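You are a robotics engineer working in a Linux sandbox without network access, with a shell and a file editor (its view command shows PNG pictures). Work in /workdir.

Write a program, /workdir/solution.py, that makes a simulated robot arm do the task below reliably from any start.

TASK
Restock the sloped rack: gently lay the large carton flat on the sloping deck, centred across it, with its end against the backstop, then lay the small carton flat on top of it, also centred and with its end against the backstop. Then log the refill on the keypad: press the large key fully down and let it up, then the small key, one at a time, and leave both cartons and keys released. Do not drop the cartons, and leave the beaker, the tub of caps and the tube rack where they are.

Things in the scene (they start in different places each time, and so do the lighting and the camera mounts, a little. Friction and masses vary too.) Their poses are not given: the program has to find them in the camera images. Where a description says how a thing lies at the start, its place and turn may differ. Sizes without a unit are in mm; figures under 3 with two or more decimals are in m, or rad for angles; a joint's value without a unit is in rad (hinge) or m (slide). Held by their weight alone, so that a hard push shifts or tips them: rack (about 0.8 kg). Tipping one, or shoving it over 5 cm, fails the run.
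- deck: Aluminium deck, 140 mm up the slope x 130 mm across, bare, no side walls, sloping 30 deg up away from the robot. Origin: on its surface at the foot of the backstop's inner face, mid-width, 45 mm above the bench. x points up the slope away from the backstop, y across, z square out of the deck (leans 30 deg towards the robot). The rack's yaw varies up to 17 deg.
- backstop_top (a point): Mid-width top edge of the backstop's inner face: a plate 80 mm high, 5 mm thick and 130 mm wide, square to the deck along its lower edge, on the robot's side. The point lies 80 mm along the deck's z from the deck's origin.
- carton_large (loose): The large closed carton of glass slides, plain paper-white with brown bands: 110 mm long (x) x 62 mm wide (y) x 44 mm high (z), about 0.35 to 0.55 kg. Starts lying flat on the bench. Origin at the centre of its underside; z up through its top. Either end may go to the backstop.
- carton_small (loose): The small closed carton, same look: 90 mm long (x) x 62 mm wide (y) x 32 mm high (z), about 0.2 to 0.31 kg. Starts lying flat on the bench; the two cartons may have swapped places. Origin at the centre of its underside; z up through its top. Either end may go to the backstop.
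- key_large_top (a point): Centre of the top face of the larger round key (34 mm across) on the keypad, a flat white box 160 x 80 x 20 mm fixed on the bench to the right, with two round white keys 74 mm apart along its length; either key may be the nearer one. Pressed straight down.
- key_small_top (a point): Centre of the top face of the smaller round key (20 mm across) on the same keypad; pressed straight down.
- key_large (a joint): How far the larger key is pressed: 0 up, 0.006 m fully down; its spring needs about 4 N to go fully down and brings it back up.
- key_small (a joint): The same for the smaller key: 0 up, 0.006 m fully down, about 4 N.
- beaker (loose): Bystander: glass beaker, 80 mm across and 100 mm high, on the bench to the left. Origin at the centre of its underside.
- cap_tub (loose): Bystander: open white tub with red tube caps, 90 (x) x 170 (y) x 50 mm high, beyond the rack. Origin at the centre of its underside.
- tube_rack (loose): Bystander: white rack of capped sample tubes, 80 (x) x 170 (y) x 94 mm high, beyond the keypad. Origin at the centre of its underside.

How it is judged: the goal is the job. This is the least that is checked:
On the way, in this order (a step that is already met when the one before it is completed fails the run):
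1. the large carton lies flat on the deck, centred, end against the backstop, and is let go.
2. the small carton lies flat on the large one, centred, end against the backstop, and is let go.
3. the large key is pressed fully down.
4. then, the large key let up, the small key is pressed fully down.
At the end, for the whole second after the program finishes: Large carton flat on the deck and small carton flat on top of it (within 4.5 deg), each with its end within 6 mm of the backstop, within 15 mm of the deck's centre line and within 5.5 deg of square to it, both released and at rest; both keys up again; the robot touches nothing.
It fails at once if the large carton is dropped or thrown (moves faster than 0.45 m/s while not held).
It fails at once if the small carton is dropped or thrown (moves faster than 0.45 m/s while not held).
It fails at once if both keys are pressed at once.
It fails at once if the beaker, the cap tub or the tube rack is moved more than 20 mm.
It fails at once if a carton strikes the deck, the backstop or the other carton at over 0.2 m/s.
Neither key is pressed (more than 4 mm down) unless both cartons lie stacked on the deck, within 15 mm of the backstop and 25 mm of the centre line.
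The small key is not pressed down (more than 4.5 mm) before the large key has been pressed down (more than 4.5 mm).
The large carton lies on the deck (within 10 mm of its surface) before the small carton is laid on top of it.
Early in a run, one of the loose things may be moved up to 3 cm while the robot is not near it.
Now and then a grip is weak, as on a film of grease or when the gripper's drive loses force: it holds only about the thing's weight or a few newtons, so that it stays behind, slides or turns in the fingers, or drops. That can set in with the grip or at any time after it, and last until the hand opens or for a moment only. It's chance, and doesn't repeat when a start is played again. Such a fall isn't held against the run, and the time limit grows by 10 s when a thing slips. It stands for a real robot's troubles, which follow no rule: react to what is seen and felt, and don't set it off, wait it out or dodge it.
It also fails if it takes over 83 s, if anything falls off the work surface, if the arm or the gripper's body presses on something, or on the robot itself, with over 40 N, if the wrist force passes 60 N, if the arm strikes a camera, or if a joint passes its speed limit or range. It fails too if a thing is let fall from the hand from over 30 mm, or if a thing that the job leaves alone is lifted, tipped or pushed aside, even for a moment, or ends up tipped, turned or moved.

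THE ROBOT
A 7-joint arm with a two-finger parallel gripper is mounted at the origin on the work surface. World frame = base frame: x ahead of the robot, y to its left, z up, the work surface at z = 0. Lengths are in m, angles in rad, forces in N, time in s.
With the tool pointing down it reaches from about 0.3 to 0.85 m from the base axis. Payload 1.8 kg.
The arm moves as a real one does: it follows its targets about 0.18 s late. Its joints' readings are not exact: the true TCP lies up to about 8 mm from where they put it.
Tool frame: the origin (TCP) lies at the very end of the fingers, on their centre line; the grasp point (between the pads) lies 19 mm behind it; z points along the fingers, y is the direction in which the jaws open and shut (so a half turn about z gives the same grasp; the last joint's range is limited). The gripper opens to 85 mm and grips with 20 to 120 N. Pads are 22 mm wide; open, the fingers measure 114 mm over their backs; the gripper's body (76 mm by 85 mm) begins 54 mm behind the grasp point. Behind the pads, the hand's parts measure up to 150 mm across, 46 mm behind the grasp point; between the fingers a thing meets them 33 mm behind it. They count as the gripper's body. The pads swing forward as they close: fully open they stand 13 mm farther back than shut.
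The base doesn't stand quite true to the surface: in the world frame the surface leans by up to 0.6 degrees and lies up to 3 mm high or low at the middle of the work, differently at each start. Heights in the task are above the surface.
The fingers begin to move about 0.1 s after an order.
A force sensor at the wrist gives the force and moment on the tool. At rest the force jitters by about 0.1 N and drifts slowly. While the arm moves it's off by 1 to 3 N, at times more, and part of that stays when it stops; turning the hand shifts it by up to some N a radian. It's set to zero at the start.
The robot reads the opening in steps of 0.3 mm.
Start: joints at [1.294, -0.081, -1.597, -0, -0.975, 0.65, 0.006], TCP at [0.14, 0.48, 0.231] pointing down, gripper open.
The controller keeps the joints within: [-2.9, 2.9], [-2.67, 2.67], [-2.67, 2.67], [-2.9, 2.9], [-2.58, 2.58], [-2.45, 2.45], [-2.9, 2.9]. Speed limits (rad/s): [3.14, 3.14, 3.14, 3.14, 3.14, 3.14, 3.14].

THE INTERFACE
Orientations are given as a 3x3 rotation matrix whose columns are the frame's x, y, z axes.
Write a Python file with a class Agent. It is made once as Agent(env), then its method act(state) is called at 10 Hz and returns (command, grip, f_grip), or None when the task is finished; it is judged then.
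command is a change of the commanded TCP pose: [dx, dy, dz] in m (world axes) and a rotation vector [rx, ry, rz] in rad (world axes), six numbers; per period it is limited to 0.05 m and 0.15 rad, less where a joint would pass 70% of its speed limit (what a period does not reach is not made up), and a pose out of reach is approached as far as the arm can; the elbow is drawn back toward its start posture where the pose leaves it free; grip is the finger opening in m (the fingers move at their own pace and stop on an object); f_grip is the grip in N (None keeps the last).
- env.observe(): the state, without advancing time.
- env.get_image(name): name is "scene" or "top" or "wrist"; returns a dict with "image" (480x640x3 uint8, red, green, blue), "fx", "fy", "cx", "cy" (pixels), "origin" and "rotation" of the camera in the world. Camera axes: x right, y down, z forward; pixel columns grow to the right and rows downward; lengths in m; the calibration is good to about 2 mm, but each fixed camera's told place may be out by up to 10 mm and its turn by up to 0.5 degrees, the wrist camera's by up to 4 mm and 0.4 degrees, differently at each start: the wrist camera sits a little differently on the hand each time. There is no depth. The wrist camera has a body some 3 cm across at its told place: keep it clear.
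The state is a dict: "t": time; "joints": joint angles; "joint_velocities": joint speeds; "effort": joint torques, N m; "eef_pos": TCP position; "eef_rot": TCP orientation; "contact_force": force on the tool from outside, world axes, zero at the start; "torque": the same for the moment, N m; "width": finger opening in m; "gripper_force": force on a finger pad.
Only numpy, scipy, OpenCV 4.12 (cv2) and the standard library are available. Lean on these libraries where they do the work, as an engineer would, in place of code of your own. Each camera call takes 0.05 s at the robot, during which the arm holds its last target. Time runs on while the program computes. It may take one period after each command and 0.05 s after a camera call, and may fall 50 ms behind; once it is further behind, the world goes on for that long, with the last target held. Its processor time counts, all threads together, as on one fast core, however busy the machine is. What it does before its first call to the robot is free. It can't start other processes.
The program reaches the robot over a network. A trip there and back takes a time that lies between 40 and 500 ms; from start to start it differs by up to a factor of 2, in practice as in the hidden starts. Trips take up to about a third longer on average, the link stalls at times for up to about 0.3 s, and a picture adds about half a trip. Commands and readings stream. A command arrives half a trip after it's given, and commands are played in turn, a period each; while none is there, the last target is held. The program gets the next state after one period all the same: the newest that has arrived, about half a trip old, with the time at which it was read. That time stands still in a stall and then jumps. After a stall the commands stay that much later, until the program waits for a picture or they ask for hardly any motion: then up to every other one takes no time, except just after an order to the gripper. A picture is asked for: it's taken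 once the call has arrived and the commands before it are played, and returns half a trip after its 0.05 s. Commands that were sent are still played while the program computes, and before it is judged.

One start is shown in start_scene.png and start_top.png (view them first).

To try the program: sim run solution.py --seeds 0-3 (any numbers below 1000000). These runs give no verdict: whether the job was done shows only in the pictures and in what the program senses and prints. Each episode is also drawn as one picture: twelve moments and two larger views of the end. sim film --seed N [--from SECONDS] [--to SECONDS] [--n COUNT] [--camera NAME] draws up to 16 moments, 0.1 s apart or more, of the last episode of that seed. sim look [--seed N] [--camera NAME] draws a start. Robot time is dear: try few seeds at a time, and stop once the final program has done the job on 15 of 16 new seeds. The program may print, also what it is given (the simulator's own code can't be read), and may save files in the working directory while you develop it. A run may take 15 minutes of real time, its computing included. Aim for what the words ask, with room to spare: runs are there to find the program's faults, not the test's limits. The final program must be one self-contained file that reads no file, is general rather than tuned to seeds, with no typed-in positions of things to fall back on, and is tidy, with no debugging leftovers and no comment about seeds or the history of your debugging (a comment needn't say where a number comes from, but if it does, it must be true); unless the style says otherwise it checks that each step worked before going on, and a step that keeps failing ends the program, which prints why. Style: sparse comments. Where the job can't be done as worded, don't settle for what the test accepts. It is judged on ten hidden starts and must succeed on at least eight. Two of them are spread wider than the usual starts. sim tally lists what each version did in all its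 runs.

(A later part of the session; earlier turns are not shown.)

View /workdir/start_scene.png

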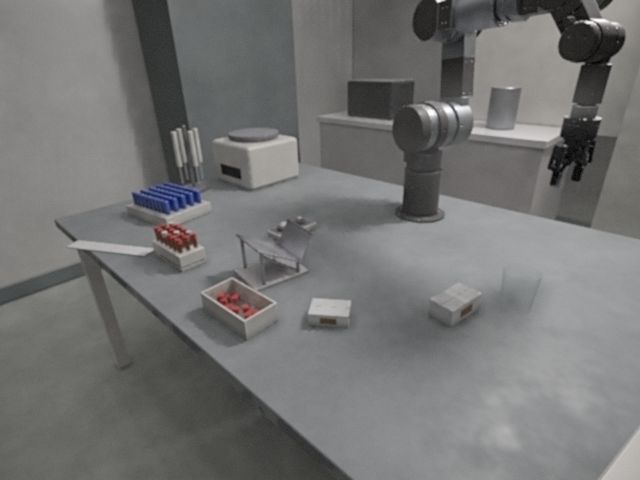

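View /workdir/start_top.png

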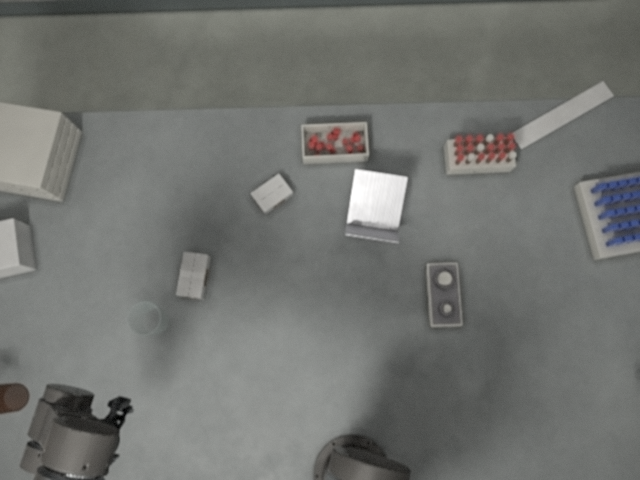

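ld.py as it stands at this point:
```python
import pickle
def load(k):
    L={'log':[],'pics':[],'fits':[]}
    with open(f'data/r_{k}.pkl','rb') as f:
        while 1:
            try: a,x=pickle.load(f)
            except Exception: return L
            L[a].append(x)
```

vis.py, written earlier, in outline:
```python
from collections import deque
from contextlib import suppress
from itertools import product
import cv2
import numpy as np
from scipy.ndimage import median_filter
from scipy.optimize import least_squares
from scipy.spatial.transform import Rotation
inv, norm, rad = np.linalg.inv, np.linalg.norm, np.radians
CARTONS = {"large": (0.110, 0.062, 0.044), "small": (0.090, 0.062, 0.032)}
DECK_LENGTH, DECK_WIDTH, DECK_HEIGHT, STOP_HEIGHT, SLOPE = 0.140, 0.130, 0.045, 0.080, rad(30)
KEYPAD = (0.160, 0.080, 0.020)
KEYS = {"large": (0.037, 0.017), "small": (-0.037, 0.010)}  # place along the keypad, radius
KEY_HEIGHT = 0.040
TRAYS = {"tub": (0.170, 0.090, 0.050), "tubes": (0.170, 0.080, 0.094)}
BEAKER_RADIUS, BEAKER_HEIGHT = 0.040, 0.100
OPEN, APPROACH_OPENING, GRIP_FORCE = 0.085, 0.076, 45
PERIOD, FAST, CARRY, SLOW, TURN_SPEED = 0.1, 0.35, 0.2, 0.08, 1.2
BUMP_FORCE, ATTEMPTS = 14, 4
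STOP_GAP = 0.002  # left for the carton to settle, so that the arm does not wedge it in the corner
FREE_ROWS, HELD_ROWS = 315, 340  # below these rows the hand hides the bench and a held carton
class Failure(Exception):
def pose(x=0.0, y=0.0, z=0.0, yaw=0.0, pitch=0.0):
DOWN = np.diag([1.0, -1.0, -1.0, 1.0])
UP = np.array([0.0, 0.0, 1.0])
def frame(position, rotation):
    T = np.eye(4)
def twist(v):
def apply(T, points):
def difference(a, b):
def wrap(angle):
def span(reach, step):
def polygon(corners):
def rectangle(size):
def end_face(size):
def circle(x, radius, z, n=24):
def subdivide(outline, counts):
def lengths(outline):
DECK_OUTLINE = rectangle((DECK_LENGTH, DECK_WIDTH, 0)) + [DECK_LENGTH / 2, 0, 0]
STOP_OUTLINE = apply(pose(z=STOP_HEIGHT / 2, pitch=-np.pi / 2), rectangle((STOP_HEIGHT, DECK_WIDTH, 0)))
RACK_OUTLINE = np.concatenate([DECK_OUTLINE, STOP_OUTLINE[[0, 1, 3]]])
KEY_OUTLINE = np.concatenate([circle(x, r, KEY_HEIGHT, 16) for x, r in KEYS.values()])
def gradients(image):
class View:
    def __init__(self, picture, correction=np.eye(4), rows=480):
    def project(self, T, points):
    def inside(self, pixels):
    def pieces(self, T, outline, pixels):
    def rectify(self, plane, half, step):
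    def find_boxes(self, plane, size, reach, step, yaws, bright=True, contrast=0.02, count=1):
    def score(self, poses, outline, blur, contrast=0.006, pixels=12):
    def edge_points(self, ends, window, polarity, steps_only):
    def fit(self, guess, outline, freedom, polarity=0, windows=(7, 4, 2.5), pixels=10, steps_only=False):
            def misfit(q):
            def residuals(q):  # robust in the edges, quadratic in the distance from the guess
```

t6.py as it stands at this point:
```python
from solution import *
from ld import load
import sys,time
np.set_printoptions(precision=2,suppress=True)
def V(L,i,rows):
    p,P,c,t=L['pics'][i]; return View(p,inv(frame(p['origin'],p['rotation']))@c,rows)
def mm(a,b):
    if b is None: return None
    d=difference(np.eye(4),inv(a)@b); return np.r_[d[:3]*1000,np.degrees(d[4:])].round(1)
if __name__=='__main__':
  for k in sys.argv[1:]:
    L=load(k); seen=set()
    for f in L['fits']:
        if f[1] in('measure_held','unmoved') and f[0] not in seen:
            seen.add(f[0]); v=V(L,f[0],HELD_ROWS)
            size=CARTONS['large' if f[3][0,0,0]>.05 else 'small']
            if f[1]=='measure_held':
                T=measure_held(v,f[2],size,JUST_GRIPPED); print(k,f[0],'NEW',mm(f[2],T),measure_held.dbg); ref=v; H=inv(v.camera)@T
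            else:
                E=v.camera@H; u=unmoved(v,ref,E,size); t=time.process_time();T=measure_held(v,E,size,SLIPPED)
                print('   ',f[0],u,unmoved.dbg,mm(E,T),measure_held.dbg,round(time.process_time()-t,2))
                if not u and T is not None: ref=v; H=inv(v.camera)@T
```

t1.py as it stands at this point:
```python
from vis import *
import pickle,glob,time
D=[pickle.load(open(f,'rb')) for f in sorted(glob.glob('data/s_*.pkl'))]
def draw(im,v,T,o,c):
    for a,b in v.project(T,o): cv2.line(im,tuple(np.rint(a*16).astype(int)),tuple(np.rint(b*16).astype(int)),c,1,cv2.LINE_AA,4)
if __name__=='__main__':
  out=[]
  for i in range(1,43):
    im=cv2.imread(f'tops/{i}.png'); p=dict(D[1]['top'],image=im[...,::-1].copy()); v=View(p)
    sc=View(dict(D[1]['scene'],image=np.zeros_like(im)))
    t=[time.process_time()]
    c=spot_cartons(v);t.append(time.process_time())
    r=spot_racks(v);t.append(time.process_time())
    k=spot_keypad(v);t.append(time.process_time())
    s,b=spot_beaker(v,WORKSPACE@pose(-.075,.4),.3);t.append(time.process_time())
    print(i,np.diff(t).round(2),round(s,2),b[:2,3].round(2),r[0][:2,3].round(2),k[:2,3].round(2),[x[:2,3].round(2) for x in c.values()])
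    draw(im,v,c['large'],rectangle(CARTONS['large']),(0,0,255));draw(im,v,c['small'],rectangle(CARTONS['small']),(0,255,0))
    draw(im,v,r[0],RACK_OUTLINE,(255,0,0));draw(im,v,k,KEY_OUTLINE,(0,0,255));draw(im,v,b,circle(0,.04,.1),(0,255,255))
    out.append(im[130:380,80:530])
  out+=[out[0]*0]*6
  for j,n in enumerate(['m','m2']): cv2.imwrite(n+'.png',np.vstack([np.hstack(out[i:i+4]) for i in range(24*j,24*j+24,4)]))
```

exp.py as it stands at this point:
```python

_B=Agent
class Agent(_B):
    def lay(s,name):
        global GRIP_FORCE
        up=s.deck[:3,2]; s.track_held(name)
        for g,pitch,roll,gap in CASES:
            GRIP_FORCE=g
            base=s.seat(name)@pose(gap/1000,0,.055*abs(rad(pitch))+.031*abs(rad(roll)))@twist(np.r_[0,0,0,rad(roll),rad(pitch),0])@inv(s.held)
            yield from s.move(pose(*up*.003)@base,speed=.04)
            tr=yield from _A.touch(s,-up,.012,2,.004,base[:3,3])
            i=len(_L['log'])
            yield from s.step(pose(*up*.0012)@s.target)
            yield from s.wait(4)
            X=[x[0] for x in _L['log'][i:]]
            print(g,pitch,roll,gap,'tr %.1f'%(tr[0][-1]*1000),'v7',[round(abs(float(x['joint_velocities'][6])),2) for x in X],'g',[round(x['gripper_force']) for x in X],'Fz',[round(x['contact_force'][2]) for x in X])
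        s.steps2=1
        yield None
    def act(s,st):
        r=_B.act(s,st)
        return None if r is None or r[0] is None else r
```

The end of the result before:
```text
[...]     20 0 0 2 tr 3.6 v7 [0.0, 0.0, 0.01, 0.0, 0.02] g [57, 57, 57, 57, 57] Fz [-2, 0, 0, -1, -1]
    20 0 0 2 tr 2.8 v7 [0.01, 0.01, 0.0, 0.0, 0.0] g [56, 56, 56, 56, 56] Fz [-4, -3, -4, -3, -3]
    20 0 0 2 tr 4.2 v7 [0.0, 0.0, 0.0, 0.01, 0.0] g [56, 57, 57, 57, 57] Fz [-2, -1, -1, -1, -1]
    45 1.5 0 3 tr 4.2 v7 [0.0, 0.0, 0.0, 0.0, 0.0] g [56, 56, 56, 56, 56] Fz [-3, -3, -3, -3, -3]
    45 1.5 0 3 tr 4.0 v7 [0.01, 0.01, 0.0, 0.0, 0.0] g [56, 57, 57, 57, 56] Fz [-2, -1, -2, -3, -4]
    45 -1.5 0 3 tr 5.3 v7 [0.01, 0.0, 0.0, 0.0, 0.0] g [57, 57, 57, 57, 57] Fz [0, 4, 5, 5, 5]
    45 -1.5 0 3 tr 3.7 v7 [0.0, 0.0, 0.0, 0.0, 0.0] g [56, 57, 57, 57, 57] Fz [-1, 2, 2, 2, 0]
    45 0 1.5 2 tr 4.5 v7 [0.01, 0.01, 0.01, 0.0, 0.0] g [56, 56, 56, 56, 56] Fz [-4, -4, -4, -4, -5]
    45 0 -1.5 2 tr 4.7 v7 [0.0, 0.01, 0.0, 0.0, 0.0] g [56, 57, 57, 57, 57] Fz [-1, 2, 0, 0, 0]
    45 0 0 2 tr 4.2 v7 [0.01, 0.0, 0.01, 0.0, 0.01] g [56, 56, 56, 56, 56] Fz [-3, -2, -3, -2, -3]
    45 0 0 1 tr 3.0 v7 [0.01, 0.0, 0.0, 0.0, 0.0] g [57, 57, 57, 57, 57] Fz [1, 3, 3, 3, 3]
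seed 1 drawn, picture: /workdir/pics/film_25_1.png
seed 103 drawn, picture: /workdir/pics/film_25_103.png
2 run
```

```bash
cd /workdir; cat > t8.py <<'E'
from ld import load
from vis import *
import sys
np.set_printoptions(precision=2,suppress=True,linewidth=220)
k=sys.argv[1]; L=load(k)
deck=[f for f in L['fits'] if f[1]=='track_deck'][0][4]
for a,b in zip(sys.argv[2::2],sys.argv[3::2]):
  for st,r,T,n in L['log']:
    if float(a)<st['t']<float(b):
        d=difference(np.eye(4),inv(deck)@frame(st['eef_pos'],st['eef_rot'])@DOWN)
        print('%.2f'%st['t'],(d[:3]*1000).round(1),np.degrees(d[3:]).round(1),(deck[:3,:3].T@st['contact_force']).round(1),deck[:3,:3].T@st['torque'],'v7 %.2f'%st['joint_velocities'][6],'%.1f'%(st['gripper_force']),n.split('/')[-2:])
  print()
E
python3 t8.py 8898 16 18.5 51.5 54; python3 t8.py 65429 18 19.8 48.5 59.5
```

```text
16.07 [69.3  0.4 20.7] [ 0.1 -0.1  0. ] [-6.   0.6 -3.3] [ 0.04  0.85 -0.01] v7 -0.05 50.0 ['move', 'step']
16.17 [69.3 -0.7 19.3] [ 0.  -0.3  0.1] [-4.7  0.7 -3. ] [0.01 0.8  0.  ] v7 -0.06 50.0 ['move', 'step']
16.27 [66.6 -1.1 16.5] [-0.1 -0.3  0.1] [-4.9  1.  -3.6] [-0.01  0.81 -0.01] v7 -0.06 50.0 ['move', 'step']
16.37 [61.8  0.  13.1] [ 0.1 -0.1  0. ] [-5.7  0.5 -3.6] [ 0.04  0.88 -0.01] v7 -0.06 50.0 ['move', 'step']
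16.47 [59.1 -0.1 10.5] [ 0.1 -0.1  0. ] [-5.4  0.5 -3.9] [ 0.02  0.85 -0.02] v7 -0.05 50.0 ['settle', 'wait']
16.57 [57.6 -0.4  8.8] [ 0.  -0.1  0.1] [-5.6  0.5 -3.6] [0.03 0.86 0.  ] v7 -0.03 50.0 ['settle', 'wait']
16.67 [56.6 -0.3  7.9] [ 0.  -0.1  0.1] [-5.4  0.6 -3.4] [0.02 0.85 0.02] v7 -0.01 50.0 ['settle', 'wait']
16.77 [56.6 -0.5  7.7] [ 0.  -0.1  0.1] [-5.3  0.5 -3.2] [ 0.02  0.84 -0.  ] v7 -0.01 50.0 ['touch', 'step']
16.87 [56.7 -0.6  7.7] [ 0.  -0.1  0.1] [-5.1  0.4 -3.3] [ 0.01  0.83 -0.01] v7 -0.00 50.0 ['touch', 'step']
16.97 [56.6 -0.6  7.5] [ 0.  -0.1  0.1] [-5.2  0.4 -3.1] [ 0.    0.84 -0.01] v7 -0.00 50.0 ['touch', 'step']
17.07 [56.3 -0.5  7.2] [ 0.  -0.1  0.1] [-5.5  0.5 -3.3] [ 0.01  0.84 -0.01] v7 -0.00 50.0 ['touch', 'step']
17.17 [56.  -0.5  6.7] [ 0.  -0.1  0.1] [-5.3  0.5 -3.2] [0.02 0.82 0.  ] v7 -0.00 50.0 ['touch', 'step']
17.27 [55.8 -0.5  6.4] [ 0.  -0.1  0. ] [-5.2  0.6 -3.3] [0.02 0.84 0.  ] v7 -0.00 50.0 ['touch', 'step']
17.37 [55.5 -0.5  5.9] [ 0.  -0.1  0. ] [-5.2  0.4 -3.8] [ 0.02  0.85 -0.  ] v7 -0.00 50.0 ['touch', 'step']
17.47 [55.4 -0.8  5.5] [-0.  -0.1  0. ] [-5.   0.5 -3.5] [ 0.    0.84 -0.  ] v7 -0.00 50.0 ['touch', 'step']
17.57 [55.  -0.7  5. ] [-0. -0. -0.] [-5.2  0.6 -3.4] [ 0.03  0.85 -0.01] v7 0.00 50.0 ['touch', 'step']
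17.67 [54.9 -0.7  4.8] [ 0. -0. -0.] [-5.   1.  -1.2] [ 0.13  0.93 -0.01] v7 0.00 50.2 ['lay', 'step']
17.77 [55.1 -1.2  4.5] [-0.1 -0.1  0. ] [-5.5 -0.6 -0.5] [-0.03  1.03  0.23] v7 0.95 59.4 ['lay', 'wait']
17.87 [54.6 -0.4  3.8] [-0. -0. -0.] [-5.4  1.9 -3.1] [-0.12  0.63 -0.02] v7 0.32 54.2 ['lay', 'wait']
17.97 [55.4 -0.5  4. ] [-0.  -0.1  0. ] [-4.6  0.5 -3.4] [-0.01  0.79 -0.03] v7 0.00 56.1 ['lay', 'wait']
18.07 [55.2 -0.1  3.9] [-0.  -0.1  0. ] [-5.3  0.8 -2.7] [0.04 0.85 0.  ] v7 -0.00 56.3 ['lay', 'wait']
18.17 [55.3  0.   3.9] [-0.  -0.1  0. ] [-5.2  0.1 -2.1] [ 0.01  0.79 -0.01] v7 -0.00 56.2 ['move', 'step']
18.27 [55.4  0.1  3.9] [-0.  -0.1  0. ] [-5.3 -0.  -2.1] [-0.02  0.8  -0.03] v7 0.00 56.2 ['move', 'step']
18.37 [55.4  0.1  3.9] [ 0.  -0.1  0. ] [-5.   0.  -1.8] [-0.01  0.79 -0.02] v7 -0.00 56.2 ['move', 'step']
18.47 [55.   0.8  4.1] [ 0.1 -0.   0. ] [-5.3  0.1 -3.3] [ 0.01  0.85 -0.01] v7 -0.00 56.2 ['settle', 'wait']

51.57 [56.2 -0.2  7.8] [-0.1 -0.2  0.1] [-4.9  0.2 -3.5] [-0.    0.79 -0.01] v7 -0.00 56.1 ['touch', 'step']
51.67 [56.1 -0.6  7.9] [-0.1 -0.2  0.1] [-4.5  0.8 -3.2] [ 0.05  0.67 -0.03] v7 -0.01 56.2 ['touch', 'step']
51.77 [56.1 -0.6  7.9] [-0.1 -0.2  0.1] [-4.   0.6 -3.3] [ 0.06  0.6  -0.05] v7 -0.00 56.1 ['touch', 'step']
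51.87 [56.1 -0.7  7.8] [-0.1 -0.2  0.1] [-3.4  0.3 -3. ] [ 0.05  0.54 -0.04] v7 -0.01 56.1 ['touch', 'step']
51.97 [56.1 -0.6  7.8] [-0.1 -0.2  0.1] [-3.2  0.5 -2.7] [ 0.03  0.46 -0.06] v7 -0.00 56.1 ['touch', 'step']
52.07 [56.1 -0.6  7.7] [-0.1 -0.2  0.1] [-3.1  0.1 -2.8] [-0.01  0.42 -0.06] v7 -0.00 56.1 ['touch', 'step']
52.17 [55.9 -0.6  7.7] [-0.1 -0.2  0.1] [-3.2  0.1 -2.8] [-0.02  0.45 -0.04] v7 -0.00 56.1 ['touch', 'step']
52.27 [55.1 -0.2  6.9] [-0.  -0.2  0.1] [-3.1 -0.1 -2.8] [-0.04  0.42 -0.05] v7 -0.01 56.1 ['touch', 'step']
52.37 [53.5  0.4  5.8] [ 0.1 -0.   0.1] [-2.7  0.3 -2.9] [-0.01  0.46 -0.01] v7 0.00 56.1 ['touch', 'step']
52.47 [52.8  0.7  5. ] [0.1 0.1 0.1] [-3.3  0.4 -1.6] [ 0.02  0.36 -0.01] v7 -0.01 56.1 ['touch', 'step']
52.57 [52.7  0.6  4.8] [0.1 0.1 0. ] [-3.5  1.2  3.5] [0.34 0.24 0.01] v7 0.01 56.8 ['lay', 'step']
52.67 [53.2  0.1  4.4] [ 0.1 -0.  -0. ] [-2.7  1.6  4.8] [ 0.52  0.06 -0.04] v7 0.00 56.9 ['lay', 'wait']
52.77 [53.5 -0.2  4.2] [ 0. -0. -0.] [-2.3  2.   4.2] [ 0.53 -0.02 -0.07] v7 0.00 57.0 ['lay', 'wait']
52.87 [53.5 -0.2  4.2] [ 0.  -0.1 -0.1] [-2.5  2.   4.5] [ 0.52 -0.   -0.07] v7 0.00 57.0 ['lay', 'wait']
52.97 [53.5 -0.1  4.2] [ 0. -0. -0.] [-3.2  1.3  5.7] [ 0.39  0.12 -0.09] v7 0.00 57.0 ['lay', 'wait']
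53.07 [53.6 -0.1  4.1] [ 0.  -0.1 -0. ] [-3.5  0.3  4.5] [ 0.18  0.16 -0.13] v7 0.00 57.0 ['move', 'step']

18.09 [56.4 -0.4  2.4] [-0.1 -0.  -0. ] [-3.2 -0.6 -3.7] [-0.04  0.83 -0.02] v7 -0.00 49.9 ['touch', 'step']
18.15 [56.4  0.1  2. ] [-0.  0.  0.] [-3.2 -0.5 -3.8] [-0.01  0.84 -0.04] v7 0.00 49.9 ['touch', 'step']
18.15 [56.4  0.1  2. ] [-0.  0.  0.] [-3.2 -0.5 -3.8] [-0.01  0.84 -0.04] v7 0.00 49.9 ['touch', 'step']
18.39 [57.5  0.9  1. ] [-0.  -0.   0.1] [-1.4  0.1 -1. ] [-0.03  0.62  0.03] v7 -0.10 54.4 ['lay', 'step']
18.49 [58.4  0.7  1.1] [-0.  -0.1  0.1] [-0.2  1.6 -0.6] [ 0.1   0.01 -0.06] v7 -0.87 64.5 ['lay', 'wait']
18.59 [59.6  0.3  1.3] [-0.1 -0.2  0.2] [-2.6 -2.7 -1. ] [ 0.04  0.77 -0.  ] v7 -0.11 54.5 ['lay', 'wait']
18.69 [59.   0.8  0.8] [-0.  -0.1  0.2] [-1.  -0.   0.4] [0.2  0.53 0.13] v7 0.27 61.5 ['lay', 'wait']
18.79 [59.3  0.6  0.7] [-0.  -0.1  0.3] [1.1 3.6 4.4] [ 0.38 -0.8   0.23] v7 -1.71 59.4 ['lay', 'wait']
18.89 [59.7  0.3  1.1] [-0.1 -0.1  0.1] [-3.5 -1.9 -3.5] [-0.26  1.37 -0.01] v7 0.26 58.9 ['move', 'step']
19.00 [59.8  0.3  1. ] [-0.1 -0.2  0.3] [-2.   1.2  1.6] [-0.18  0.27  0.53] v7 1.25 68.1 ['move', 'step']
19.09 [59.5  0.4  1. ] [-0.  -0.1  0.2] [-2.1  1.2 -1.2] [ 0.21 -0.06  0.43] v7 0.96 60.3 ['move', 'step']
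19.20 [59.8  0.2  1.1] [-0.1 -0.1 -0.1] [-3.8  0.1 11.1] [-0.14  0.75 -0.45] v7 0.53 68.0 ['move', 'step']
19.30 [60.1  0.5  1.5] [-0.1 -0.2  0.1] [-2.3  0.2 -3.4] [-0.05  0.42 -0.24] v7 -0.76 59.2 ['settle', 'wait']
19.39 [60.2  1.9  2.7] [ 0.1 -0.1  0.2] [-3.5 -3.4 -5.9] [-0.26  1.62  0.01] v7 1.44 62.3 ['settle', 'wait']
19.49 [61.   1.1  4.9] [-0.  -0.2  0.2] [-4.  -0.4 -3.3] [-0.01  0.86 -0.05] v7 -0.06 64.4 ['settle', 'wait']
19.59 [61.4 -0.2  6.3] [-0.1 -0.3  0.2] [-3.1 -0.8 -3.1] [-0.05  0.82 -0.04] v7 -0.00 64.4 ['touch', 'step']
19.69 [61.1 -0.8  6.9] [-0.1 -0.3  0.2] [-3.4 -0.7 -4. ] [-0.02  0.82 -0.03] v7 -0.00 64.4 ['touch', 'step']
19.79 [60.6 -0.9  7. ] [-0.1 -0.2  0.2] [-3.  -1.  -3.9] [-0.04  0.79 -0.04] v7 -0.00 64.4 ['touch', 'step']

48.59 [57.3  0.2  4.9] [-1.5  0.   0.1] [-2.  -0.6 -3.7] [ 0.03  0.55 -0.03] v7 -0.00 64.4 ['touch', 'step']
48.69 [57.3  0.1  4.2] [-1.5  0.   0.1] [-1.1 -0.3 -3. ] [0.   0.37 0.02] v7 0.01 64.4 ['touch', 'step']
48.79 [56.6  0.3  3.4] [-1.5  0.1  0.1] [-0.9 -0.7 -3.3] [-0.02  0.41  0.  ] v7 0.00 64.4 ['touch', 'step']
48.89 [56.2  0.6  3. ] [-1.4  0.1 -0. ] [-0.4 -1.3  0.4] [-0.02  1.1  -0.19] v7 0.52 57.5 ['lay', 'step']
48.99 [56.6  0.4  2.8] [-1.4  0.1  0.1] [-0.5  0.2  0.3] [0.03 0.8  0.1 ] v7 1.10 59.0 ['lay', 'wait']
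49.09 [57.1  0.1  2.7] [-1.4  0.1  0.1] [-2.1 -0.7 -0.2] [ 0.12  0.99 -0.07] v7 0.08 58.5 ['lay', 'wait']
49.19 [57.3  0.2  2.6] [-1.4  0.1  0.1] [-1.6  2.1 -1.7] [ 0.51 -0.29  0.02] v7 0.04 73.6 ['lay', 'wait']
49.29 [57.3  0.2  2.6] [-1.4  0.1  0. ] [-4.4 -2.7 -3.9] [-0.32  1.79 -0.15] v7 1.62 66.2 ['lay', 'wait']
49.39 [56.9  0.2  2.5] [-1.4  0.1 -0.2] [-8.1 -6.6  8.6] [-0.8   2.49 -0.38] v7 1.38 73.0 ['move', 'step']
49.49 [57.4  0.   2.7] [-1.4  0.1  0. ] [-3.6  0.1 -3.7] [ 0.15  0.49 -0.11] v7 -1.05 58.5 ['move', 'step']
49.59 [57.5 -0.2  2.7] [-1.5  0.1  0.2] [-1.1  2.2 -5.9] [ 0.57 -0.79 -0.  ] v7 -1.28 76.2 ['move', 'step']
49.69 [57.5  1.1  2.8] [-1.2  0.2  0.3] [-2.6 -0.9 -4.1] [ 0.21  1.14 -0.19] v7 0.10 67.1 ['settle', 'wait']
49.80 [59.8  0.8  4.7] [-0.9 -0.1  0.4] [-3.7 -1.2 -4.6] [-0.07  0.88 -0.02] v7 0.01 62.2 ['settle', 'wait']
49.89 [60.5 -0.4  6.6] [-0.6 -0.2  0.3] [-3.1 -0.4 -3.7] [-0.    0.8  -0.04] v7 -0.09 62.1 ['settle', 'wait']
49.99 [59.3 -0.6  6.9] [-0.3 -0.1  0.2] [-3.  -0.9 -4. ] [-0.04  0.84 -0.05] v7 -0.04 62.1 ['settle', 'wait']
50.09 [58.5 -0.3  6.7] [-0.1 -0.1  0.2] [-2.7 -0.2 -4.3] [-0.    0.71 -0.08] v7 -0.03 62.2 ['settle', 'wait']
50.19 [58.5 -0.5  6.7] [-0.1 -0.1  0.1] [-2.2 -0.5 -4. ] [ 0.02  0.6  -0.1 ] v7 -0.00 62.1 ['touch', 'step']
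50.29 [58.4 -0.5  6.7] [-0.1 -0.1  0.1] [-1.9 -0.6 -3.7] [ 0.01  0.57 -0.1 ] v7 -0.00 62.1 ['touch', 'step']
50.39 [58.3 -0.6  6.7] [-0.1 -0.1  0.1] [-1.6 -0.6 -3.2] [ 0.01  0.53 -0.12] v7 0.00 62.1 ['touch', 'step']
50.49 [58.3 -0.6  6.6] [-0.1 -0.1  0.1] [-1.1 -0.5 -3.1] [-0.    0.45 -0.11] v7 -0.00 62.1 ['touch', 'step']
50.60 [58.  -0.6  6.2] [-0.1 -0.1  0.1] [-1.2 -0.8 -3.4] [-0.05  0.48 -0.09] v7 -0.00 62.1 ['touch', 'step']
50.69 [57.4 -0.4  5.8] [-0.  -0.   0.1] [-1.  -0.6 -3.1] [-0.06  0.48 -0.08] v7 0.00 62.1 ['touch', 'step']
50.79 [57.  -0.3  5.3] [-0.   0.   0.1] [-0.9 -0.6 -3.2] [-0.06  0.46 -0.09] v7 0.00 62.1 ['touch', 'step']
50.89 [56.7 -0.2  4.9] [0.  0.  0.1] [-1.1 -0.9 -3.2] [-0.09  0.45 -0.09] v7 0.00 62.1 ['touch', 'step']
51.00 [56.3  0.   4.5] [0.1 0.1 0. ] [-1.  -0.7 -3.2] [-0.04  0.45 -0.08] v7 -0.00 62.1 ['touch', 'step']
51.09 [56.1  0.1  4.2] [0.1 0.1 0. ] [-1.2 -0.8 -3.2] [-0.02  0.48 -0.08] v7 -0.00 62.2 ['touch', 'step']
51.19 [56.1  0.1  3.9] [0.1 0.1 0. ] [-1.  -0.5 -3.2] [ 0.01  0.45 -0.09] v7 0.00 62.2 ['touch', 'step']
51.29 [56.1  0.2  3.4] [0.1 0.1 0.1] [-2.  -0.9 -3.3] [-0.07  0.57 -0.06] v7 0.00 62.2 ['touch', 'step']
51.39 [56.2  0.7  2.7] [0.2 0.2 0.1] [-3.2 -0.7 -1.2] [-0.17  0.73 -0.08] v7 0.01 62.4 ['lay', 'step']
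51.49 [57.3  0.5  2.8] [0.1 0.1 0.2] [-2.8  3.1 -1.5] [0.04 0.06 0.02] v7 -1.67 62.8 ['lay', 'wait']
51.59 [57.7  0.9  2. ] [0.1 0.1 0.2] [-0.1  3.3 -1.3] [0.16 0.14 0.25] v7 -0.57 66.8 ['lay', 'wait']
51.70 [57.7  1.   1.9] [0.1 0.1 0.1] [-4.  -2.4 -6. ] [-0.28  1.54 -0.06] v7 0.91 67.8 ['lay', 'wait']
51.80 [57.9  0.7  1.8] [0.1 0.1 0. ] [-4.9 -4.3 -4.6] [-0.34  1.77 -0.33] v7 -0.43 63.1 ['lay', 'wait']
51.89 [57.7  0.9  1.8] [0.1 0.1 0.1] [-4.   2.1 -3.7] [ 0.33 -0.08 -0.18] v7 -1.07 70.1 ['move', 'step']
51.99 [60.  -0.7  2.7] [-0.1 -0.1  0.3] [-0.7  0.6  0.9] [-0.27  0.07  0.39] v7 -1.74 75.5 ['move', 'step']
52.09 [61.2 -1.4  2.7] [-0.2 -0.3  0.1] [ 2.4 -2.1 -1.6] [ 0.   -0.01 -0.02] v7 0.11 77.1 ['move', 'step']
52.19 [60.  -0.8  2.5] [-0.1 -0.1  0. ] [-3.5 -2.5 -4. ] [-0.43  1.34 -0.14] v7 0.10 63.1 ['move', 'step']
52.29 [60.5 -0.6  2.9] [-0.1 -0.2 -0. ] [-0.5 -3.1 -3. ] [-0.41  1.2  -0.48] v7 -0.13 63.9 ['settle', 'wait']
52.40 [61.9 -0.9  5.2] [-0.2 -0.3  0.4] [-2.3 -0.7 -3.9] [-0.06  0.68  0.01] v7 0.10 63.0 ['settle', 'wait']
52.49 [60.   0.4  5.8] [-0.  -0.2  0.3] [-1.1  0.  -3.9] [ 0.07  0.51 -0.09] v7 0.02 62.9 ['settle', 'wait']
52.59 [59.1 -0.1  6.3] [-0.1 -0.2  0.3] [-1.3 -0.7 -3.9] [-0.03  0.52 -0.09] v7 0.00 63.0 ['touch', 'step']
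52.69 [58.4 -0.4  6.5] [-0.1 -0.1  0.2] [-1.  -0.6 -3.5] [-0.    0.49 -0.09] v7 -0.00 63.0 ['touch', 'step']
52.80 [57.5 -0.4  6.5] [-0.  -0.1  0.2] [-1.  -0.9 -3.7] [-0.06  0.49 -0.05] v7 -0.00 63.0 ['touch', 'step']
52.89 [57.1 -0.2  6.4] [-0.  -0.1  0.2] [-1.1 -1.  -4. ] [-0.02  0.49 -0.04] v7 -0.00 63.0 ['touch', 'step']
52.99 [56.9 -0.2  6.3] [ 0.  -0.1  0.2] [-0.8 -1.  -3.8] [-0.05  0.48 -0.02] v7 -0.00 63.0 ['touch', 'step']
53.09 [56.8 -0.1  6.2] [ 0.  -0.1  0.2] [-0.8 -1.2 -3.9] [-0.05  0.47 -0.05] v7 -0.00 63.0 ['touch', 'step']
53.19 [56.8 -0.1  6.2] [ 0.  -0.1  0.2] [-1.  -1.1 -4.2] [-0.07  0.49 -0.03] v7 -0.00 63.0 ['touch', 'step']
53.29 [56.8 -0.   6.2] [ 0.  -0.1  0.2] [-0.9 -1.3 -4.1] [-0.08  0.51 -0.02] v7 0.00 63.1 ['touch', 'step']
53.39 [56.7  0.1  5.7] [ 0.  -0.1  0.1] [-0.3 -1.1 -3.5] [-0.05  0.4  -0.03] v7 0.00 63.1 ['touch', 'step']
53.49 [55.3  0.6  4.6] [0.1 0.1 0.1] [-1.  -0.7 -4.1] [-0.04  0.48 -0.03] v7 -0.00 63.1 ['touch', 'step']
53.59 [54.5  0.9  4. ] [0.2 0.2 0. ] [-1.4  0.1 -0.1] [ 0.21  0.51 -0.07] v7 0.00 63.3 ['lay', 'step']
53.69 [55.   0.3  3.9] [0.2 0.1 0.2] [1.6 2.4 1.3] [0.13 0.01 0.43] v7 0.55 63.7 ['lay', 'wait']
53.79 [56.1 -1.2  3.5] [-0. -0.  0.] [ 0.3 -1.6  0.5] [-0.2   0.65 -0.18] v7 0.18 61.9 ['lay', 'wait']
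53.89 [55.8 -0.8  3.3] [ 0. -0. -0.] [ 0.8 -0.8  3.9] [ 0.06  0.23 -0.17] v7 0.03 71.9 ['lay', 'wait']
53.99 [55.8 -0.8  3.3] [ 0. -0. -0.] [ 1.1 -0.5  4.6] [ 0.18  0.09 -0.18] v7 0.03 71.9 ['lay', 'wait']
54.10 [55.8 -0.8  3.3] [ 0. -0. -0.] [ 0.2 -1.1  5.1] [ 0.07  0.26 -0.19] v7 0.01 71.9 ['move', 'step']
54.19 [55.8 -0.8  3.3] [ 0. -0. -0.] [ 0.3 -1.2  5.2] [ 0.04  0.27 -0.19] v7 0.04 72.0 ['move', 'step']
54.30 [58.  -2.6  4.1] [-0.2 -0.2 -0.4] [ 2.1 -2.8  0.7] [ 0.16 -0.04 -1.24] v7 -0.59 118.4 ['move', 'step']
54.39 [56.7 -1.3  3.3] [-0.1 -0.1  0. ] [ 2.4 -0.1  2.1] [-0.25 -0.1  -0.08] v7 -0.30 118.0 ['settle', 'wait']
54.50 [56.5 -1.   3.3] [-0.  -0.1 -0.1] [ 0.5 -0.4  6.6] [-0.03 -0.01 -0.19] v7 -0.29 118.5 ['settle', 'wait']
54.60 [56.5 -0.9  3.4] [-0.  -0.1 -0.1] [1.7 1.  4.9] [ 0.05 -0.3  -0.13] v7 -0.63 118.3 ['settle', 'wait']
54.69 [56.4 -0.7  3.5] [-0.  -0.1 -0.1] [ 1.2 -1.5  0. ] [-0.13  0.51 -0.11] v7 0.58 118.0 ['settle', 'wait']
54.79 [55.7  0.1  3.9] [ 0.1  0.  -0. ] [-0.7 -1.3 -1.8] [-0.24  0.16 -0.02] v7 -0.25 117.7 ['settle', 'wait']
54.89 [55.   1.3  4.4] [0.2 0.1 0. ] [-1.2  0.3 -3.6] [-0.06  0.01 -0.03] v7 -0.53 117.6 ['settle', 'wait']
54.99 [54.6  1.7  4.9] [0.3 0.2 0. ] [-1.4  0.1 -4.2] [ 0.    0.16 -0.04] v7 -0.54 117.6 ['settle', 'wait']
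55.09 [54.6  1.8  5.2] [0.3 0.2 0.1] [-2.6  0.4 -3.9] [ 0.    0.29 -0.04] v7 -0.54 117.6 ['settle', 'wait']
55.19 [54.6  1.8  5.4] [0.3 0.2 0.1] [-2.7  0.2 -4. ] [ 0.01  0.38 -0.03] v7 -0.54 117.6 ['settle', 'wait']
55.29 [54.6  1.7  5.6] [0.3 0.2 0.1] [-3.   0.2 -4.2] [ 0.03  0.45 -0.04] v7 -0.54 117.6 ['settle', 'wait']
55.39 [54.6  1.7  5.6] [0.3 0.2 0.1] [-3.4  0.5 -3.9] [ 0.02  0.48 -0.04] v7 -0.55 117.6 ['settle', 'wait']
55.50 [54.7  1.7  5.7] [0.3 0.2 0.1] [-2.7 -0.8 -4.9] [-0.01  0.91 -0.03] v7 0.40 117.6 ['settle', 'wait']
55.60 [54.7  1.7  5.7] [0.3 0.2 0.1] [-2.7 -0.8 -4.7] [-0.01  0.93 -0.03] v7 0.40 117.6 ['settle', 'wait']
55.70 [54.9  1.7  5.8] [0.3 0.2 0.1] [-3.1 -0.5 -4.7] [ 0.    0.94 -0.02] v7 0.40 117.6 ['settle', 'wait']
55.80 [55.7  1.2  6.2] [0.2 0.2 0.1] [-2.7 -0.7 -4.5] [-0.03  0.91 -0.03] v7 0.40 117.6 ['settle', 'wait']
55.89 [55.9  1.2  6.2] [0.2 0.1 0.1] [-3.1  0.1 -4.2] [-0.08  0.69 -0.01] v7 -0.45 117.5 ['settle', 'wait']
55.99 [55.8  1.2  6.2] [0.2 0.2 0.1] [-4.5 -0.7 -3.4] [-0.03  0.77 -0.04] v7 -0.19 117.6 ['settle', 'wait']
56.10 [56.   1.   6.3] [0.2 0.1 0.1] [-3.   0.5 -3.6] [ 0.03  0.52 -0.04] v7 -0.32 117.6 ['settle', 'wait']
56.19 [56.2  0.9  6.3] [0.2 0.1 0.1] [-4.4 -1.  -3.9] [-0.05  0.8  -0.05] v7 -0.21 117.6 ['settle', 'wait']
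56.29 [56.2  0.8  6.3] [0.2 0.1 0.1] [-4.4 -0.8 -3.8] [-0.04  0.8  -0.05] v7 -0.23 117.6 ['settle', 'wait']
56.39 [56.2  0.8  6.3] [0.2 0.1 0.1] [-4.3 -0.7 -3.7] [-0.04  0.79 -0.05] v7 -0.22 117.6 ['touch', 'step']
56.50 [56.2  0.7  6.3] [0.1 0.1 0.1] [-2.6  0.4 -3.8] [ 0.04  0.54 -0.03] v7 -0.35 117.6 ['touch', 'step']
56.60 [56.3  0.7  6.3] [0.1 0.1 0.1] [-2.5  0.8 -4.1] [ 0.05  0.52 -0.02] v7 -0.34 117.6 ['touch', 'step']
56.69 [56.3  0.8  6.3] [0.1 0.1 0.1] [-4.2 -0.6 -3.9] [-0.03  0.8  -0.04] v7 -0.22 117.6 ['touch', 'step']
56.79 [57.2  0.2  6.7] [0.1 0.  0.1] [-4.1 -0.7 -4. ] [-0.03  0.78 -0.04] v7 -0.22 117.6 ['touch', 'step']
56.89 [57.9 -0.1  7. ] [ 0.1 -0.   0.1] [-4.2 -0.7 -4. ] [-0.04  0.8  -0.03] v7 -0.22 117.6 ['touch', 'step']
56.99 [58.6 -0.6  7.1] [ 0.  -0.1  0.1] [-4.3 -0.6 -3.5] [-0.03  0.79 -0.06] v7 -0.22 117.6 ['touch', 'step']
57.09 [58.6 -1.4  6.4] [-0.  -0.1  0.1] [-4.2 -1.  -3.4] [-0.09  0.78 -0.05] v7 -0.22 117.6 ['touch', 'step']
57.19 [57.5 -1.1  5.2] [0. 0. 0.] [-4.7 -0.7 -4.1] [-0.03  0.82 -0.06] v7 -0.22 117.6 ['touch', 'step']
57.30 [57.1 -1.3  4.6] [0.  0.1 0. ] [-2.9  1.1 -1.7] [ 0.05  0.53 -0.04] v7 -0.35 117.9 ['lay', 'step']
57.39 [57.5 -1.8  4.5] [-0.  0.  0.] [-4.3  0.   0.3] [ 0.    0.8  -0.06] v7 -0.24 118.0 ['lay', 'wait']
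57.49 [57.6 -2.   4.2] [-0.  0. -0.] [-3.6 -0.1  1. ] [ 0.11  0.76 -0.07] v7 -0.23 118.1 ['lay', 'wait']
57.59 [57.6 -1.8  4.1] [-0.  0.  0.] [-4.3 -0.6  0.2] [-0.01  0.84 -0.04] v7 -0.23 118.0 ['lay', 'wait']
57.69 [57.7 -1.5  4. ] [-0.  0.  0.] [-4.1 -0.8  0.1] [-0.01  0.84 -0.05] v7 -0.24 118.0 ['lay', 'wait']
57.79 [57.9 -1.1  3.9] [0. 0. 0.] [-4.2 -0.5 -0.1] [-0.02  0.85 -0.05] v7 -0.23 118.0 ['move', 'step']
57.89 [58.  -0.8  3.8] [0.  0.  0.1] [-4.1 -0.4 -0.2] [-0.    0.84 -0.04] v7 -0.23 118.0 ['move', 'step']
57.99 [58.  -0.6  3.7] [0.  0.  0.1] [-4.  -0.4 -0.7] [-0.01  0.81 -0.04] v7 -0.22 118.0 ['move', 'step']
58.09 [57.9 -0.6  3.7] [0.  0.  0.1] [-4.2 -0.2 -0.8] [ 0.01  0.79 -0.06] v7 -0.23 117.9 ['settle', 'wait']
58.19 [58.  -0.5  4. ] [0.  0.  0.1] [-4.6 -0.2 -4.3] [-0.02  0.83 -0.05] v7 -0.22 117.7 ['settle', 'wait']
58.29 [60.  -1.3  5.6] [-0.1 -0.2  0.1] [-4.1 -0.5 -3.5] [-0.05  0.75 -0.03] v7 -0.22 117.7 ['settle', 'wait']
58.39 [60.5 -1.1  6.5] [-0.1 -0.2  0.2] [-2.7 -0.5 -4.3] [-0.03  0.76 -0.02] v7 0.00 117.8 ['settle', 'wait']
58.50 [58.6  0.4  6.1] [ 0.  -0.1  0.2] [-3.5 -0.2 -4.6] [-0.    0.83 -0.04] v7 -0.00 117.8 ['touch', 'step']
58.59 [58.3  0.6  6.1] [ 0.  -0.1  0.2] [-3.4 -0.3 -4.2] [-0.01  0.8  -0.05] v7 -0.00 117.8 ['touch', 'step']
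58.69 [58.4  0.6  6.2] [ 0.  -0.1  0.2] [-3.3 -0.4 -3.9] [-0.03  0.8  -0.04] v7 -0.00 117.8 ['touch', 'step']
58.79 [58.1  0.3  6.2] [ 0.  -0.1  0.2] [-3.3 -0.7 -4.2] [-0.03  0.82 -0.03] v7 -0.00 117.8 ['touch', 'step']
58.89 [58.1 -0.1  6.4] [-0.  -0.1  0.2] [-3.4 -0.6 -4.1] [-0.02  0.8  -0.05] v7 -0.00 117.8 ['touch', 'step']
58.99 [57.9 -0.3  6.4] [-0.  -0.1  0.2] [-3.3 -0.2 -4.2] [-0.01  0.8  -0.04] v7 -0.00 117.8 ['touch', 'step']
59.09 [57.9 -0.3  6.4] [-0.  -0.1  0.2] [-3.3 -0.7 -4.1] [-0.03  0.79 -0.04] v7 -0.01 117.8 ['touch', 'step']
59.19 [57.9 -0.4  6.3] [-0.  -0.1  0.2] [-3.  -0.5 -3.7] [-0.01  0.79 -0.03] v7 0.00 117.8 ['touch', 'step']
59.29 [56.6  0.   5.3] [0.1 0.1 0.2] [-3.3 -0.5 -4.1] [-0.03  0.82 -0.03] v7 -0.00 117.8 ['touch', 'step']
59.40 [56.1  0.3  4.3] [0.1 0.1 0.1] [-2.5 -0.3 -4.1] [ 0.01  0.68 -0.02] v7 0.01 117.8 ['touch', 'step']
59.49 [56.1  0.2  3.9] [0.1 0.1 0.1] [-2.9  0.8  0.7] [0.09 0.58 0.01] v7 -0.01 118.2 ['lay', 'step']
```

```bash
cd /workdir; sed -i "s/            GRIP_FORCE=g$/            s.track_held(name)/; s/            tr=yield from _A.touch/            if g!=GRIP_FORCE:\n                yield from s.move(pose(*up*.008+s.deck[:3,0]*.005)@base,speed=.04); GRIP_FORCE=g; yield from s.move(pose(*up*.003)@base,speed=.04)\n            tr=yield from _A.touch/" exp.py; (cat dev.py; echo "GRIP_FORCE=20;CASES=[(20,0,0,2.5)]*13+[(30,0,0,2.5)]*5+[(45,0,0,2.5)]*4"; cat exp.py) > dev2.py; sim run dev2.py --seeds 103,1
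```

```text
seed 103: ran (78.57 s, 0.46 s of it while the program computed)
  peaks (forces smoothed over 0.04 s; joint_speed as a share of its limit): {'wrist_N': 7.07, 'joint_speed': 0.37}
  printed:
    log 65429
    corr [-1.5 -3.1 -1.4] top [  4.6 -20.7  -6.9]
    20 0 0 2.5 tr 5.0 v7 [0.01, 0.0, 0.0, 0.0, 0.0] g [24, 24, 24, 24, 24] Fz [-3, -3, -3, -3, -4]
    20 0 0 2.5 tr 4.0 v7 [0.0, 0.02, 0.01, 0.0, 0.0] g [24, 24, 24, 24, 24] Fz [-3, -3, -3, -3, -3]
    20 0 0 2.5 tr 5.7 v7 [0.01, 0.01, 0.0, 0.0, 0.0] g [24, 24, 24, 24, 24] Fz [-1, -1, -2, -4, -5]
    20 0 0 2.5 tr 5.9 v7 [0.01, 0.0, 0.01, 0.0, 0.0] g [24, 24, 24, 24, 24] Fz [-2, -1, 1, 0, -1]
    20 0 0 2.5 tr 6.2 v7 [0.0, 0.0, 0.01, 0.01, 0.0] g [24, 24, 24, 24, 24] Fz [-2, 1, -2, -3, -5]
    20 0 0 2.5 tr 6.4 v7 [0.0, 0.0, 0.0, 0.0, 0.0] g [24, 24, 24, 24, 24] Fz [-3, -3, -3, -3, -3]
    20 0 0 2.5 tr 4.5 v7 [0.0, 0.0, 0.0, 0.01, 0.0] g [24, 24, 24, 24, 24] Fz [-3, -2, -2, -2, -2]
    20 0 0 2.5 tr 4.6 v7 [0.0, 0.0, 0.0, 0.0, 0.0] g [24, 24, 24, 24, 24] Fz [-3, -3, -3, -2, -2]
    20 0 0 2.5 tr 4.8 v7 [0.01, 0.0, 0.0, 0.0, 0.0] g [24, 24, 24, 24, 24] Fz [-4, -2, -3, -3, -3]
    20 0 0 2.5 tr 4.9 v7 [0.01, 0.01, 0.01, 0.0, 0.01] g [24, 24, 24, 24, 24] Fz [-2, -3, -4, -5, -5]
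    20 0 0 2.5 tr 6.1 v7 [0.01, 0.0, 0.01, 0.0, 0.0] g [24, 24, 24, 24, 24] Fz [-3, -3, -5, -5, -5]
    20 0 0 2.5 tr 3.5 v7 [0.02, 0.01, 0.01, 0.0, 0.0] g [24, 24, 24, 24, 24] Fz [-4, -3, -5, -5, -5]
    20 0 0 2.5 tr 3.2 v7 [0.01, 0.01, 0.01, 0.01, 0.01] g [24, 24, 24, 24, 24] Fz [-2, -3, -4, -5, -5]
    30 0 0 2.5 tr 5.2 v7 [0.01, 0.0, 0.0, 0.0, 0.0] g [36, 36, 36, 35, 35] Fz [-1, -2, -4, -6, -5]
    30 0 0 2.5 tr 4.0 v7 [0.01, 0.01, 0.0, 0.0, 0.0] g [36, 36, 36, 36, 36] Fz [2, 5, 5, 5, 5]
    30 0 0 2.5 tr 2.2 v7 [0.01, 0.0, 0.01, 0.0, 0.0] g [36, 36, 36, 36, 36] Fz [-3, -4, -4, -4, -3]
    30 0 0 2.5 tr 4.3 v7 [0.0, 0.01, 0.0, 0.01, 0.0] g [36, 36, 36, 36, 35] Fz [-1, -2, -3, -4, -4]
    30 0 0 2.5 tr 4.9 v7 [0.0, 0.01, 0.0, 0.01, 0.0] g [36, 36, 36, 36, 36] Fz [-1, 0, -2, -3, -3]
    45 0 0 2.5 tr 7.4 v7 [0.01, 0.0, 0.0, 0.01, 0.0] g [51, 51, 51, 51, 51] Fz [-3, -1, -1, -3, -4]
    45 0 0 2.5 tr 3.5 v7 [0.01, 0.01, 0.0, 0.0, 0.0] g [51, 52, 52, 52, 52] Fz [1, 5, 6, 6, 6]
    45 0 0 2.5 tr 2.5 v7 [0.01, 0.01, 0.0, 0.0, 0.0] g [51, 51, 51, 51, 51] Fz [-3, -2, -2, -2, -2]
    45 0 0 2.5 tr 4.6 v7 [0.01, 0.01, 0.0, 0.01, 0.0] g [51, 51, 51, 51, 51] Fz [-3, -3, -5, -5, -5]
seed 1: ran (75.29 s, 1.02 s of it while the program computed)
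  peaks (forces smoothed over 0.04 s; joint_speed as a share of its limit): {'wrist_N': 12.07, 'joint_speed': 1.02}
  printed:
    log 8898
    corr [ 3.  -3.2 -0.4] top [ 11.9 -17.6  -6.1]
    20 0 0 2.5 tr 3.0 v7 [0.0, 0.0, 0.0, 0.0, 0.0] g [23, 23, 23, 23, 23] Fz [-3, 0, 0, -1, -1]
    20 0 0 2.5 tr 2.2 v7 [0.0, 0.0, 0.01, 0.0, 0.0] g [23, 23, 23, 23, 23] Fz [-2, -2, -2, -3, -3]
    20 0 0 2.5 tr 3.2 v7 [0.01, 0.0, 0.01, 0.0, 0.0] g [23, 23, 23, 23, 23] Fz [-4, -3, -4, -4, -3]
    20 0 0 2.5 tr 4.0 v7 [0.01, 0.01, 0.01, 0.0, 0.0] g [23, 23, 23, 23, 23] Fz [-4, -3, -3, -3, -3]
    20 0 0 2.5 tr 5.7 v7 [0.02, 0.0, 0.0, 0.0, 0.0] g [23, 23, 23, 23, 23] Fz [0, -1, -3, -4, -4]
    20 0 0 2.5 tr 5.3 v7 [0.0, 0.0, 0.0, 0.0, 0.01] g [23, 23, 23, 23, 23] Fz [-1, -1, -3, -4, -5]
    20 0 0 2.5 tr 3.0 v7 [0.02, 0.0, 0.02, 0.0, 0.0] g [23, 23, 23, 23, 23] Fz [-3, -2, -4, -5, -5]
    20 0 0 2.5 tr 3.0 v7 [0.01, 0.01, 0.0, 0.0, 0.0] g [23, 23, 23, 23, 23] Fz [1, 0, -2, -3, -3]
    20 0 0 2.5 tr 3.0 v7 [0.0, 0.01, 0.0, 0.0, 0.0] g [23, 23, 23, 23, 23] Fz [-1, 5, 4, 4, 4]
    20 0 0 2.5 tr 2.2 v7 [0.01, 0.0, 0.0, 0.0, 0.01] g [23, 23, 23, 23, 23] Fz [1, 2, -1, -1, -2]
    20 0 0 2.5 tr 3.3 v7 [0.01, 0.01, 0.01, 0.01, 0.0] g [23, 23, 23, 23, 23] Fz [3, 6, 5, 5, 5]
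    20 0 0 2.5 tr 1.3 v7 [0.0, 0.0, 0.0, 0.0, 0.0] g [23, 23, 23, 23, 23] Fz [3, 2, 1, -1, -2]
    20 0 0 2.5 tr 2.8 v7 [0.04, 0.0, 0.0, 0.0, 0.0] g [23, 23, 23, 23, 23] Fz [-2, 2, 0, -1, -2]
    30 0 0 2.5 tr 5.0 v7 [0.01, 0.01, 0.0, 0.01, 0.0] g [37, 37, 37, 37, 37] Fz [-2, 1, 1, 1, 0]
    30 0 0 2.5 tr 2.6 v7 [0.0, 0.01, 0.0, 0.0, 0.0] g [38, 37, 37, 37, 37] Fz [3, 6, 6, 6, 6]
    30 0 0 2.5 tr 2.2 v7 [0.01, 0.0, 0.0, 0.0, 0.0] g [37, 37, 37, 37, 37] Fz [-4, -4, -5, -5, -5]
    30 0 0 2.5 tr 3.8 v7 [0.01, 0.01, 0.01, 0.01, 0.01] g [37, 37, 37, 37, 37] Fz [1, 1, -1, -3, -4]
    30 0 0 2.5 tr 3.9 v7 [0.01, 0.03, 0.02, 0.0, 0.0] g [37, 37, 37, 37, 37] Fz [-1, 4, 5, 5, 5]
    45 0 0 2.5 tr 4.6 v7 [0.0, 0.0, 0.0, 0.0, 0.0] g [52, 52, 52, 52, 52] Fz [0, 2, 0, -1, -2]
    45 0 0 2.5 tr 3.3 v7 [0.02, 0.6, 0.45, 1.8, 0.69] g [51, 70, 76, 68, 64] Fz [-2, -4, -6, -9, -3]
    45 0 0 2.5 tr 6.5 v7 [0.0, 0.0, 0.0, 0.0, 0.0] g [62, 62, 62, 62, 62] Fz [-4, -2, -2, -2, -2]
    69.4  held [ 17.5   0.    2.8  -0.  -41.2   0. ] F [-4.3 -0.3 -2.4] 62 0.0612
    45 0 0 2.5 tr 2.0 v7 [0.0, 0.0, 0.0, 0.0, 0.0] g [62, 62, 62, 62, 62] Fz [-1, -1, -2, -2, -3]
seed 1 drawn, picture: /workdir/pics/film_27_1.png
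seed 103 drawn, picture: /workdir/pics/film_27_103.png
2 run
```

```bash
cd /workdir; cp data/r_8898.pkl data/r_x8898.pkl; python3 - <<'E'
from t6 import *
from t1 import draw
L=load('x8898'); idx=sorted({f[0] for f in L['fits'] if f[1]=='measure_held'}); print(idx); out=[]
for i in idx[-3:]:
    v=V(L,i,HELD_ROWS); F=[f for f in L['fits'] if f[0]==i and f[1]=='measure_held']; im=L['pics'][i][0]['image'][...,::-1].copy()
    for f in F: print(i,mm(F[0][2],f[4]),round(f[5],2),v.score([f[4]],f[3],1.2),v.score([g[4] for g in F],f[3],1.2))
    draw(im,v,F[0][4],F[0][3],(0,255,0));draw(im,v,F[-1][4],F[0][3],(0,0,255)); out.append(im)
cv2.imwrite('m.png',np.hstack(out))
E
```

View /workdir/m.png

```text
[4, 28, 29]
4 [ 0.7 -0.3 -1.4  0.1  0.2] 0.88 [0.72] [0.72 0.74 0.74 0.71 0.71 0.72]
4 [ 0.9 -0.1 -1.6  0.1 -0. ] 0.95 [0.74] [0.72 0.74 0.74 0.71 0.71 0.72]
4 [ 0.9 -0.1 -1.5  0.1 -0. ] 0.95 [0.74] [0.72 0.74 0.74 0.71 0.71 0.72]
4 [ 0.8 -0.2 -1.6  0.1  0.1] 0.85 [0.71] [0.72 0.74 0.74 0.71 0.71 0.72]
4 [ 0.8 -0.2 -1.5  0.1  0. ] 0.94 [0.71] [0.72 0.74 0.74 0.71 0.71 0.72]
4 [ 0.8 -0.3 -1.5  0.1  0.2] 0.85 [0.72] [0.72 0.74 0.74 0.71 0.71 0.72]
28 [ 1.4  0.1  4.  -0.5  0.3] 0.7 [0.65] [0.65 0.64 0.53 0.65 0.52 0.61]
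28 [ 1.5  0.1  4.1 -0.6  0.3] 0.7 [0.64] [0.65 0.64 0.53 0.65 0.52 0.61]
28 [  9.2   0.  -10.2 -40.7   0.1] 0.4 [0.45] [0.65 0.64 0.53 0.65 0.52 0.61]
28 [ 1.4  0.1  4.  -0.5  0.3] 0.7 [0.65] [0.65 0.64 0.53 0.65 0.52 0.61]
28 [ 11.4   0.    0.7 -40.4   0.1] 0.43 [0.39] [0.65 0.64 0.53 0.65 0.52 0.61]
28 [ 12.6   0.    5.6 -40.6   0.1] 0.43 [0.49] [0.65 0.64 0.53 0.65 0.52 0.61]
29 [-2.4  0.1  6.4  4.1  0.1] 0.52 [0.42] [0.42 0.71 0.72 0.73 0.58 0.53]
29 [2.7 0.1 5.5 3.2 0.1] 0.86 [0.71] [0.42 0.71 0.72 0.73 0.58 0.53]
29 [ 2.5  0.   5.3  3.4 -0. ] 0.82 [0.72] [0.42 0.71 0.72 0.73 0.58 0.53]
29 [2.6 0.  5.2 3.3 0. ] 0.82 [0.73] [0.42 0.71 0.72 0.73 0.58 0.53]
29 [ 17.5   0.    2.8 -41.2   0. ] 0.59 [0.56] [0.42 0.71 0.72 0.73 0.58 0.53]
29 [ 6.6  0.   2.6 -1.6  0. ] 0.68 [0.51] [0.42 0.71 0.72 0.73 0.58 0.53]
```

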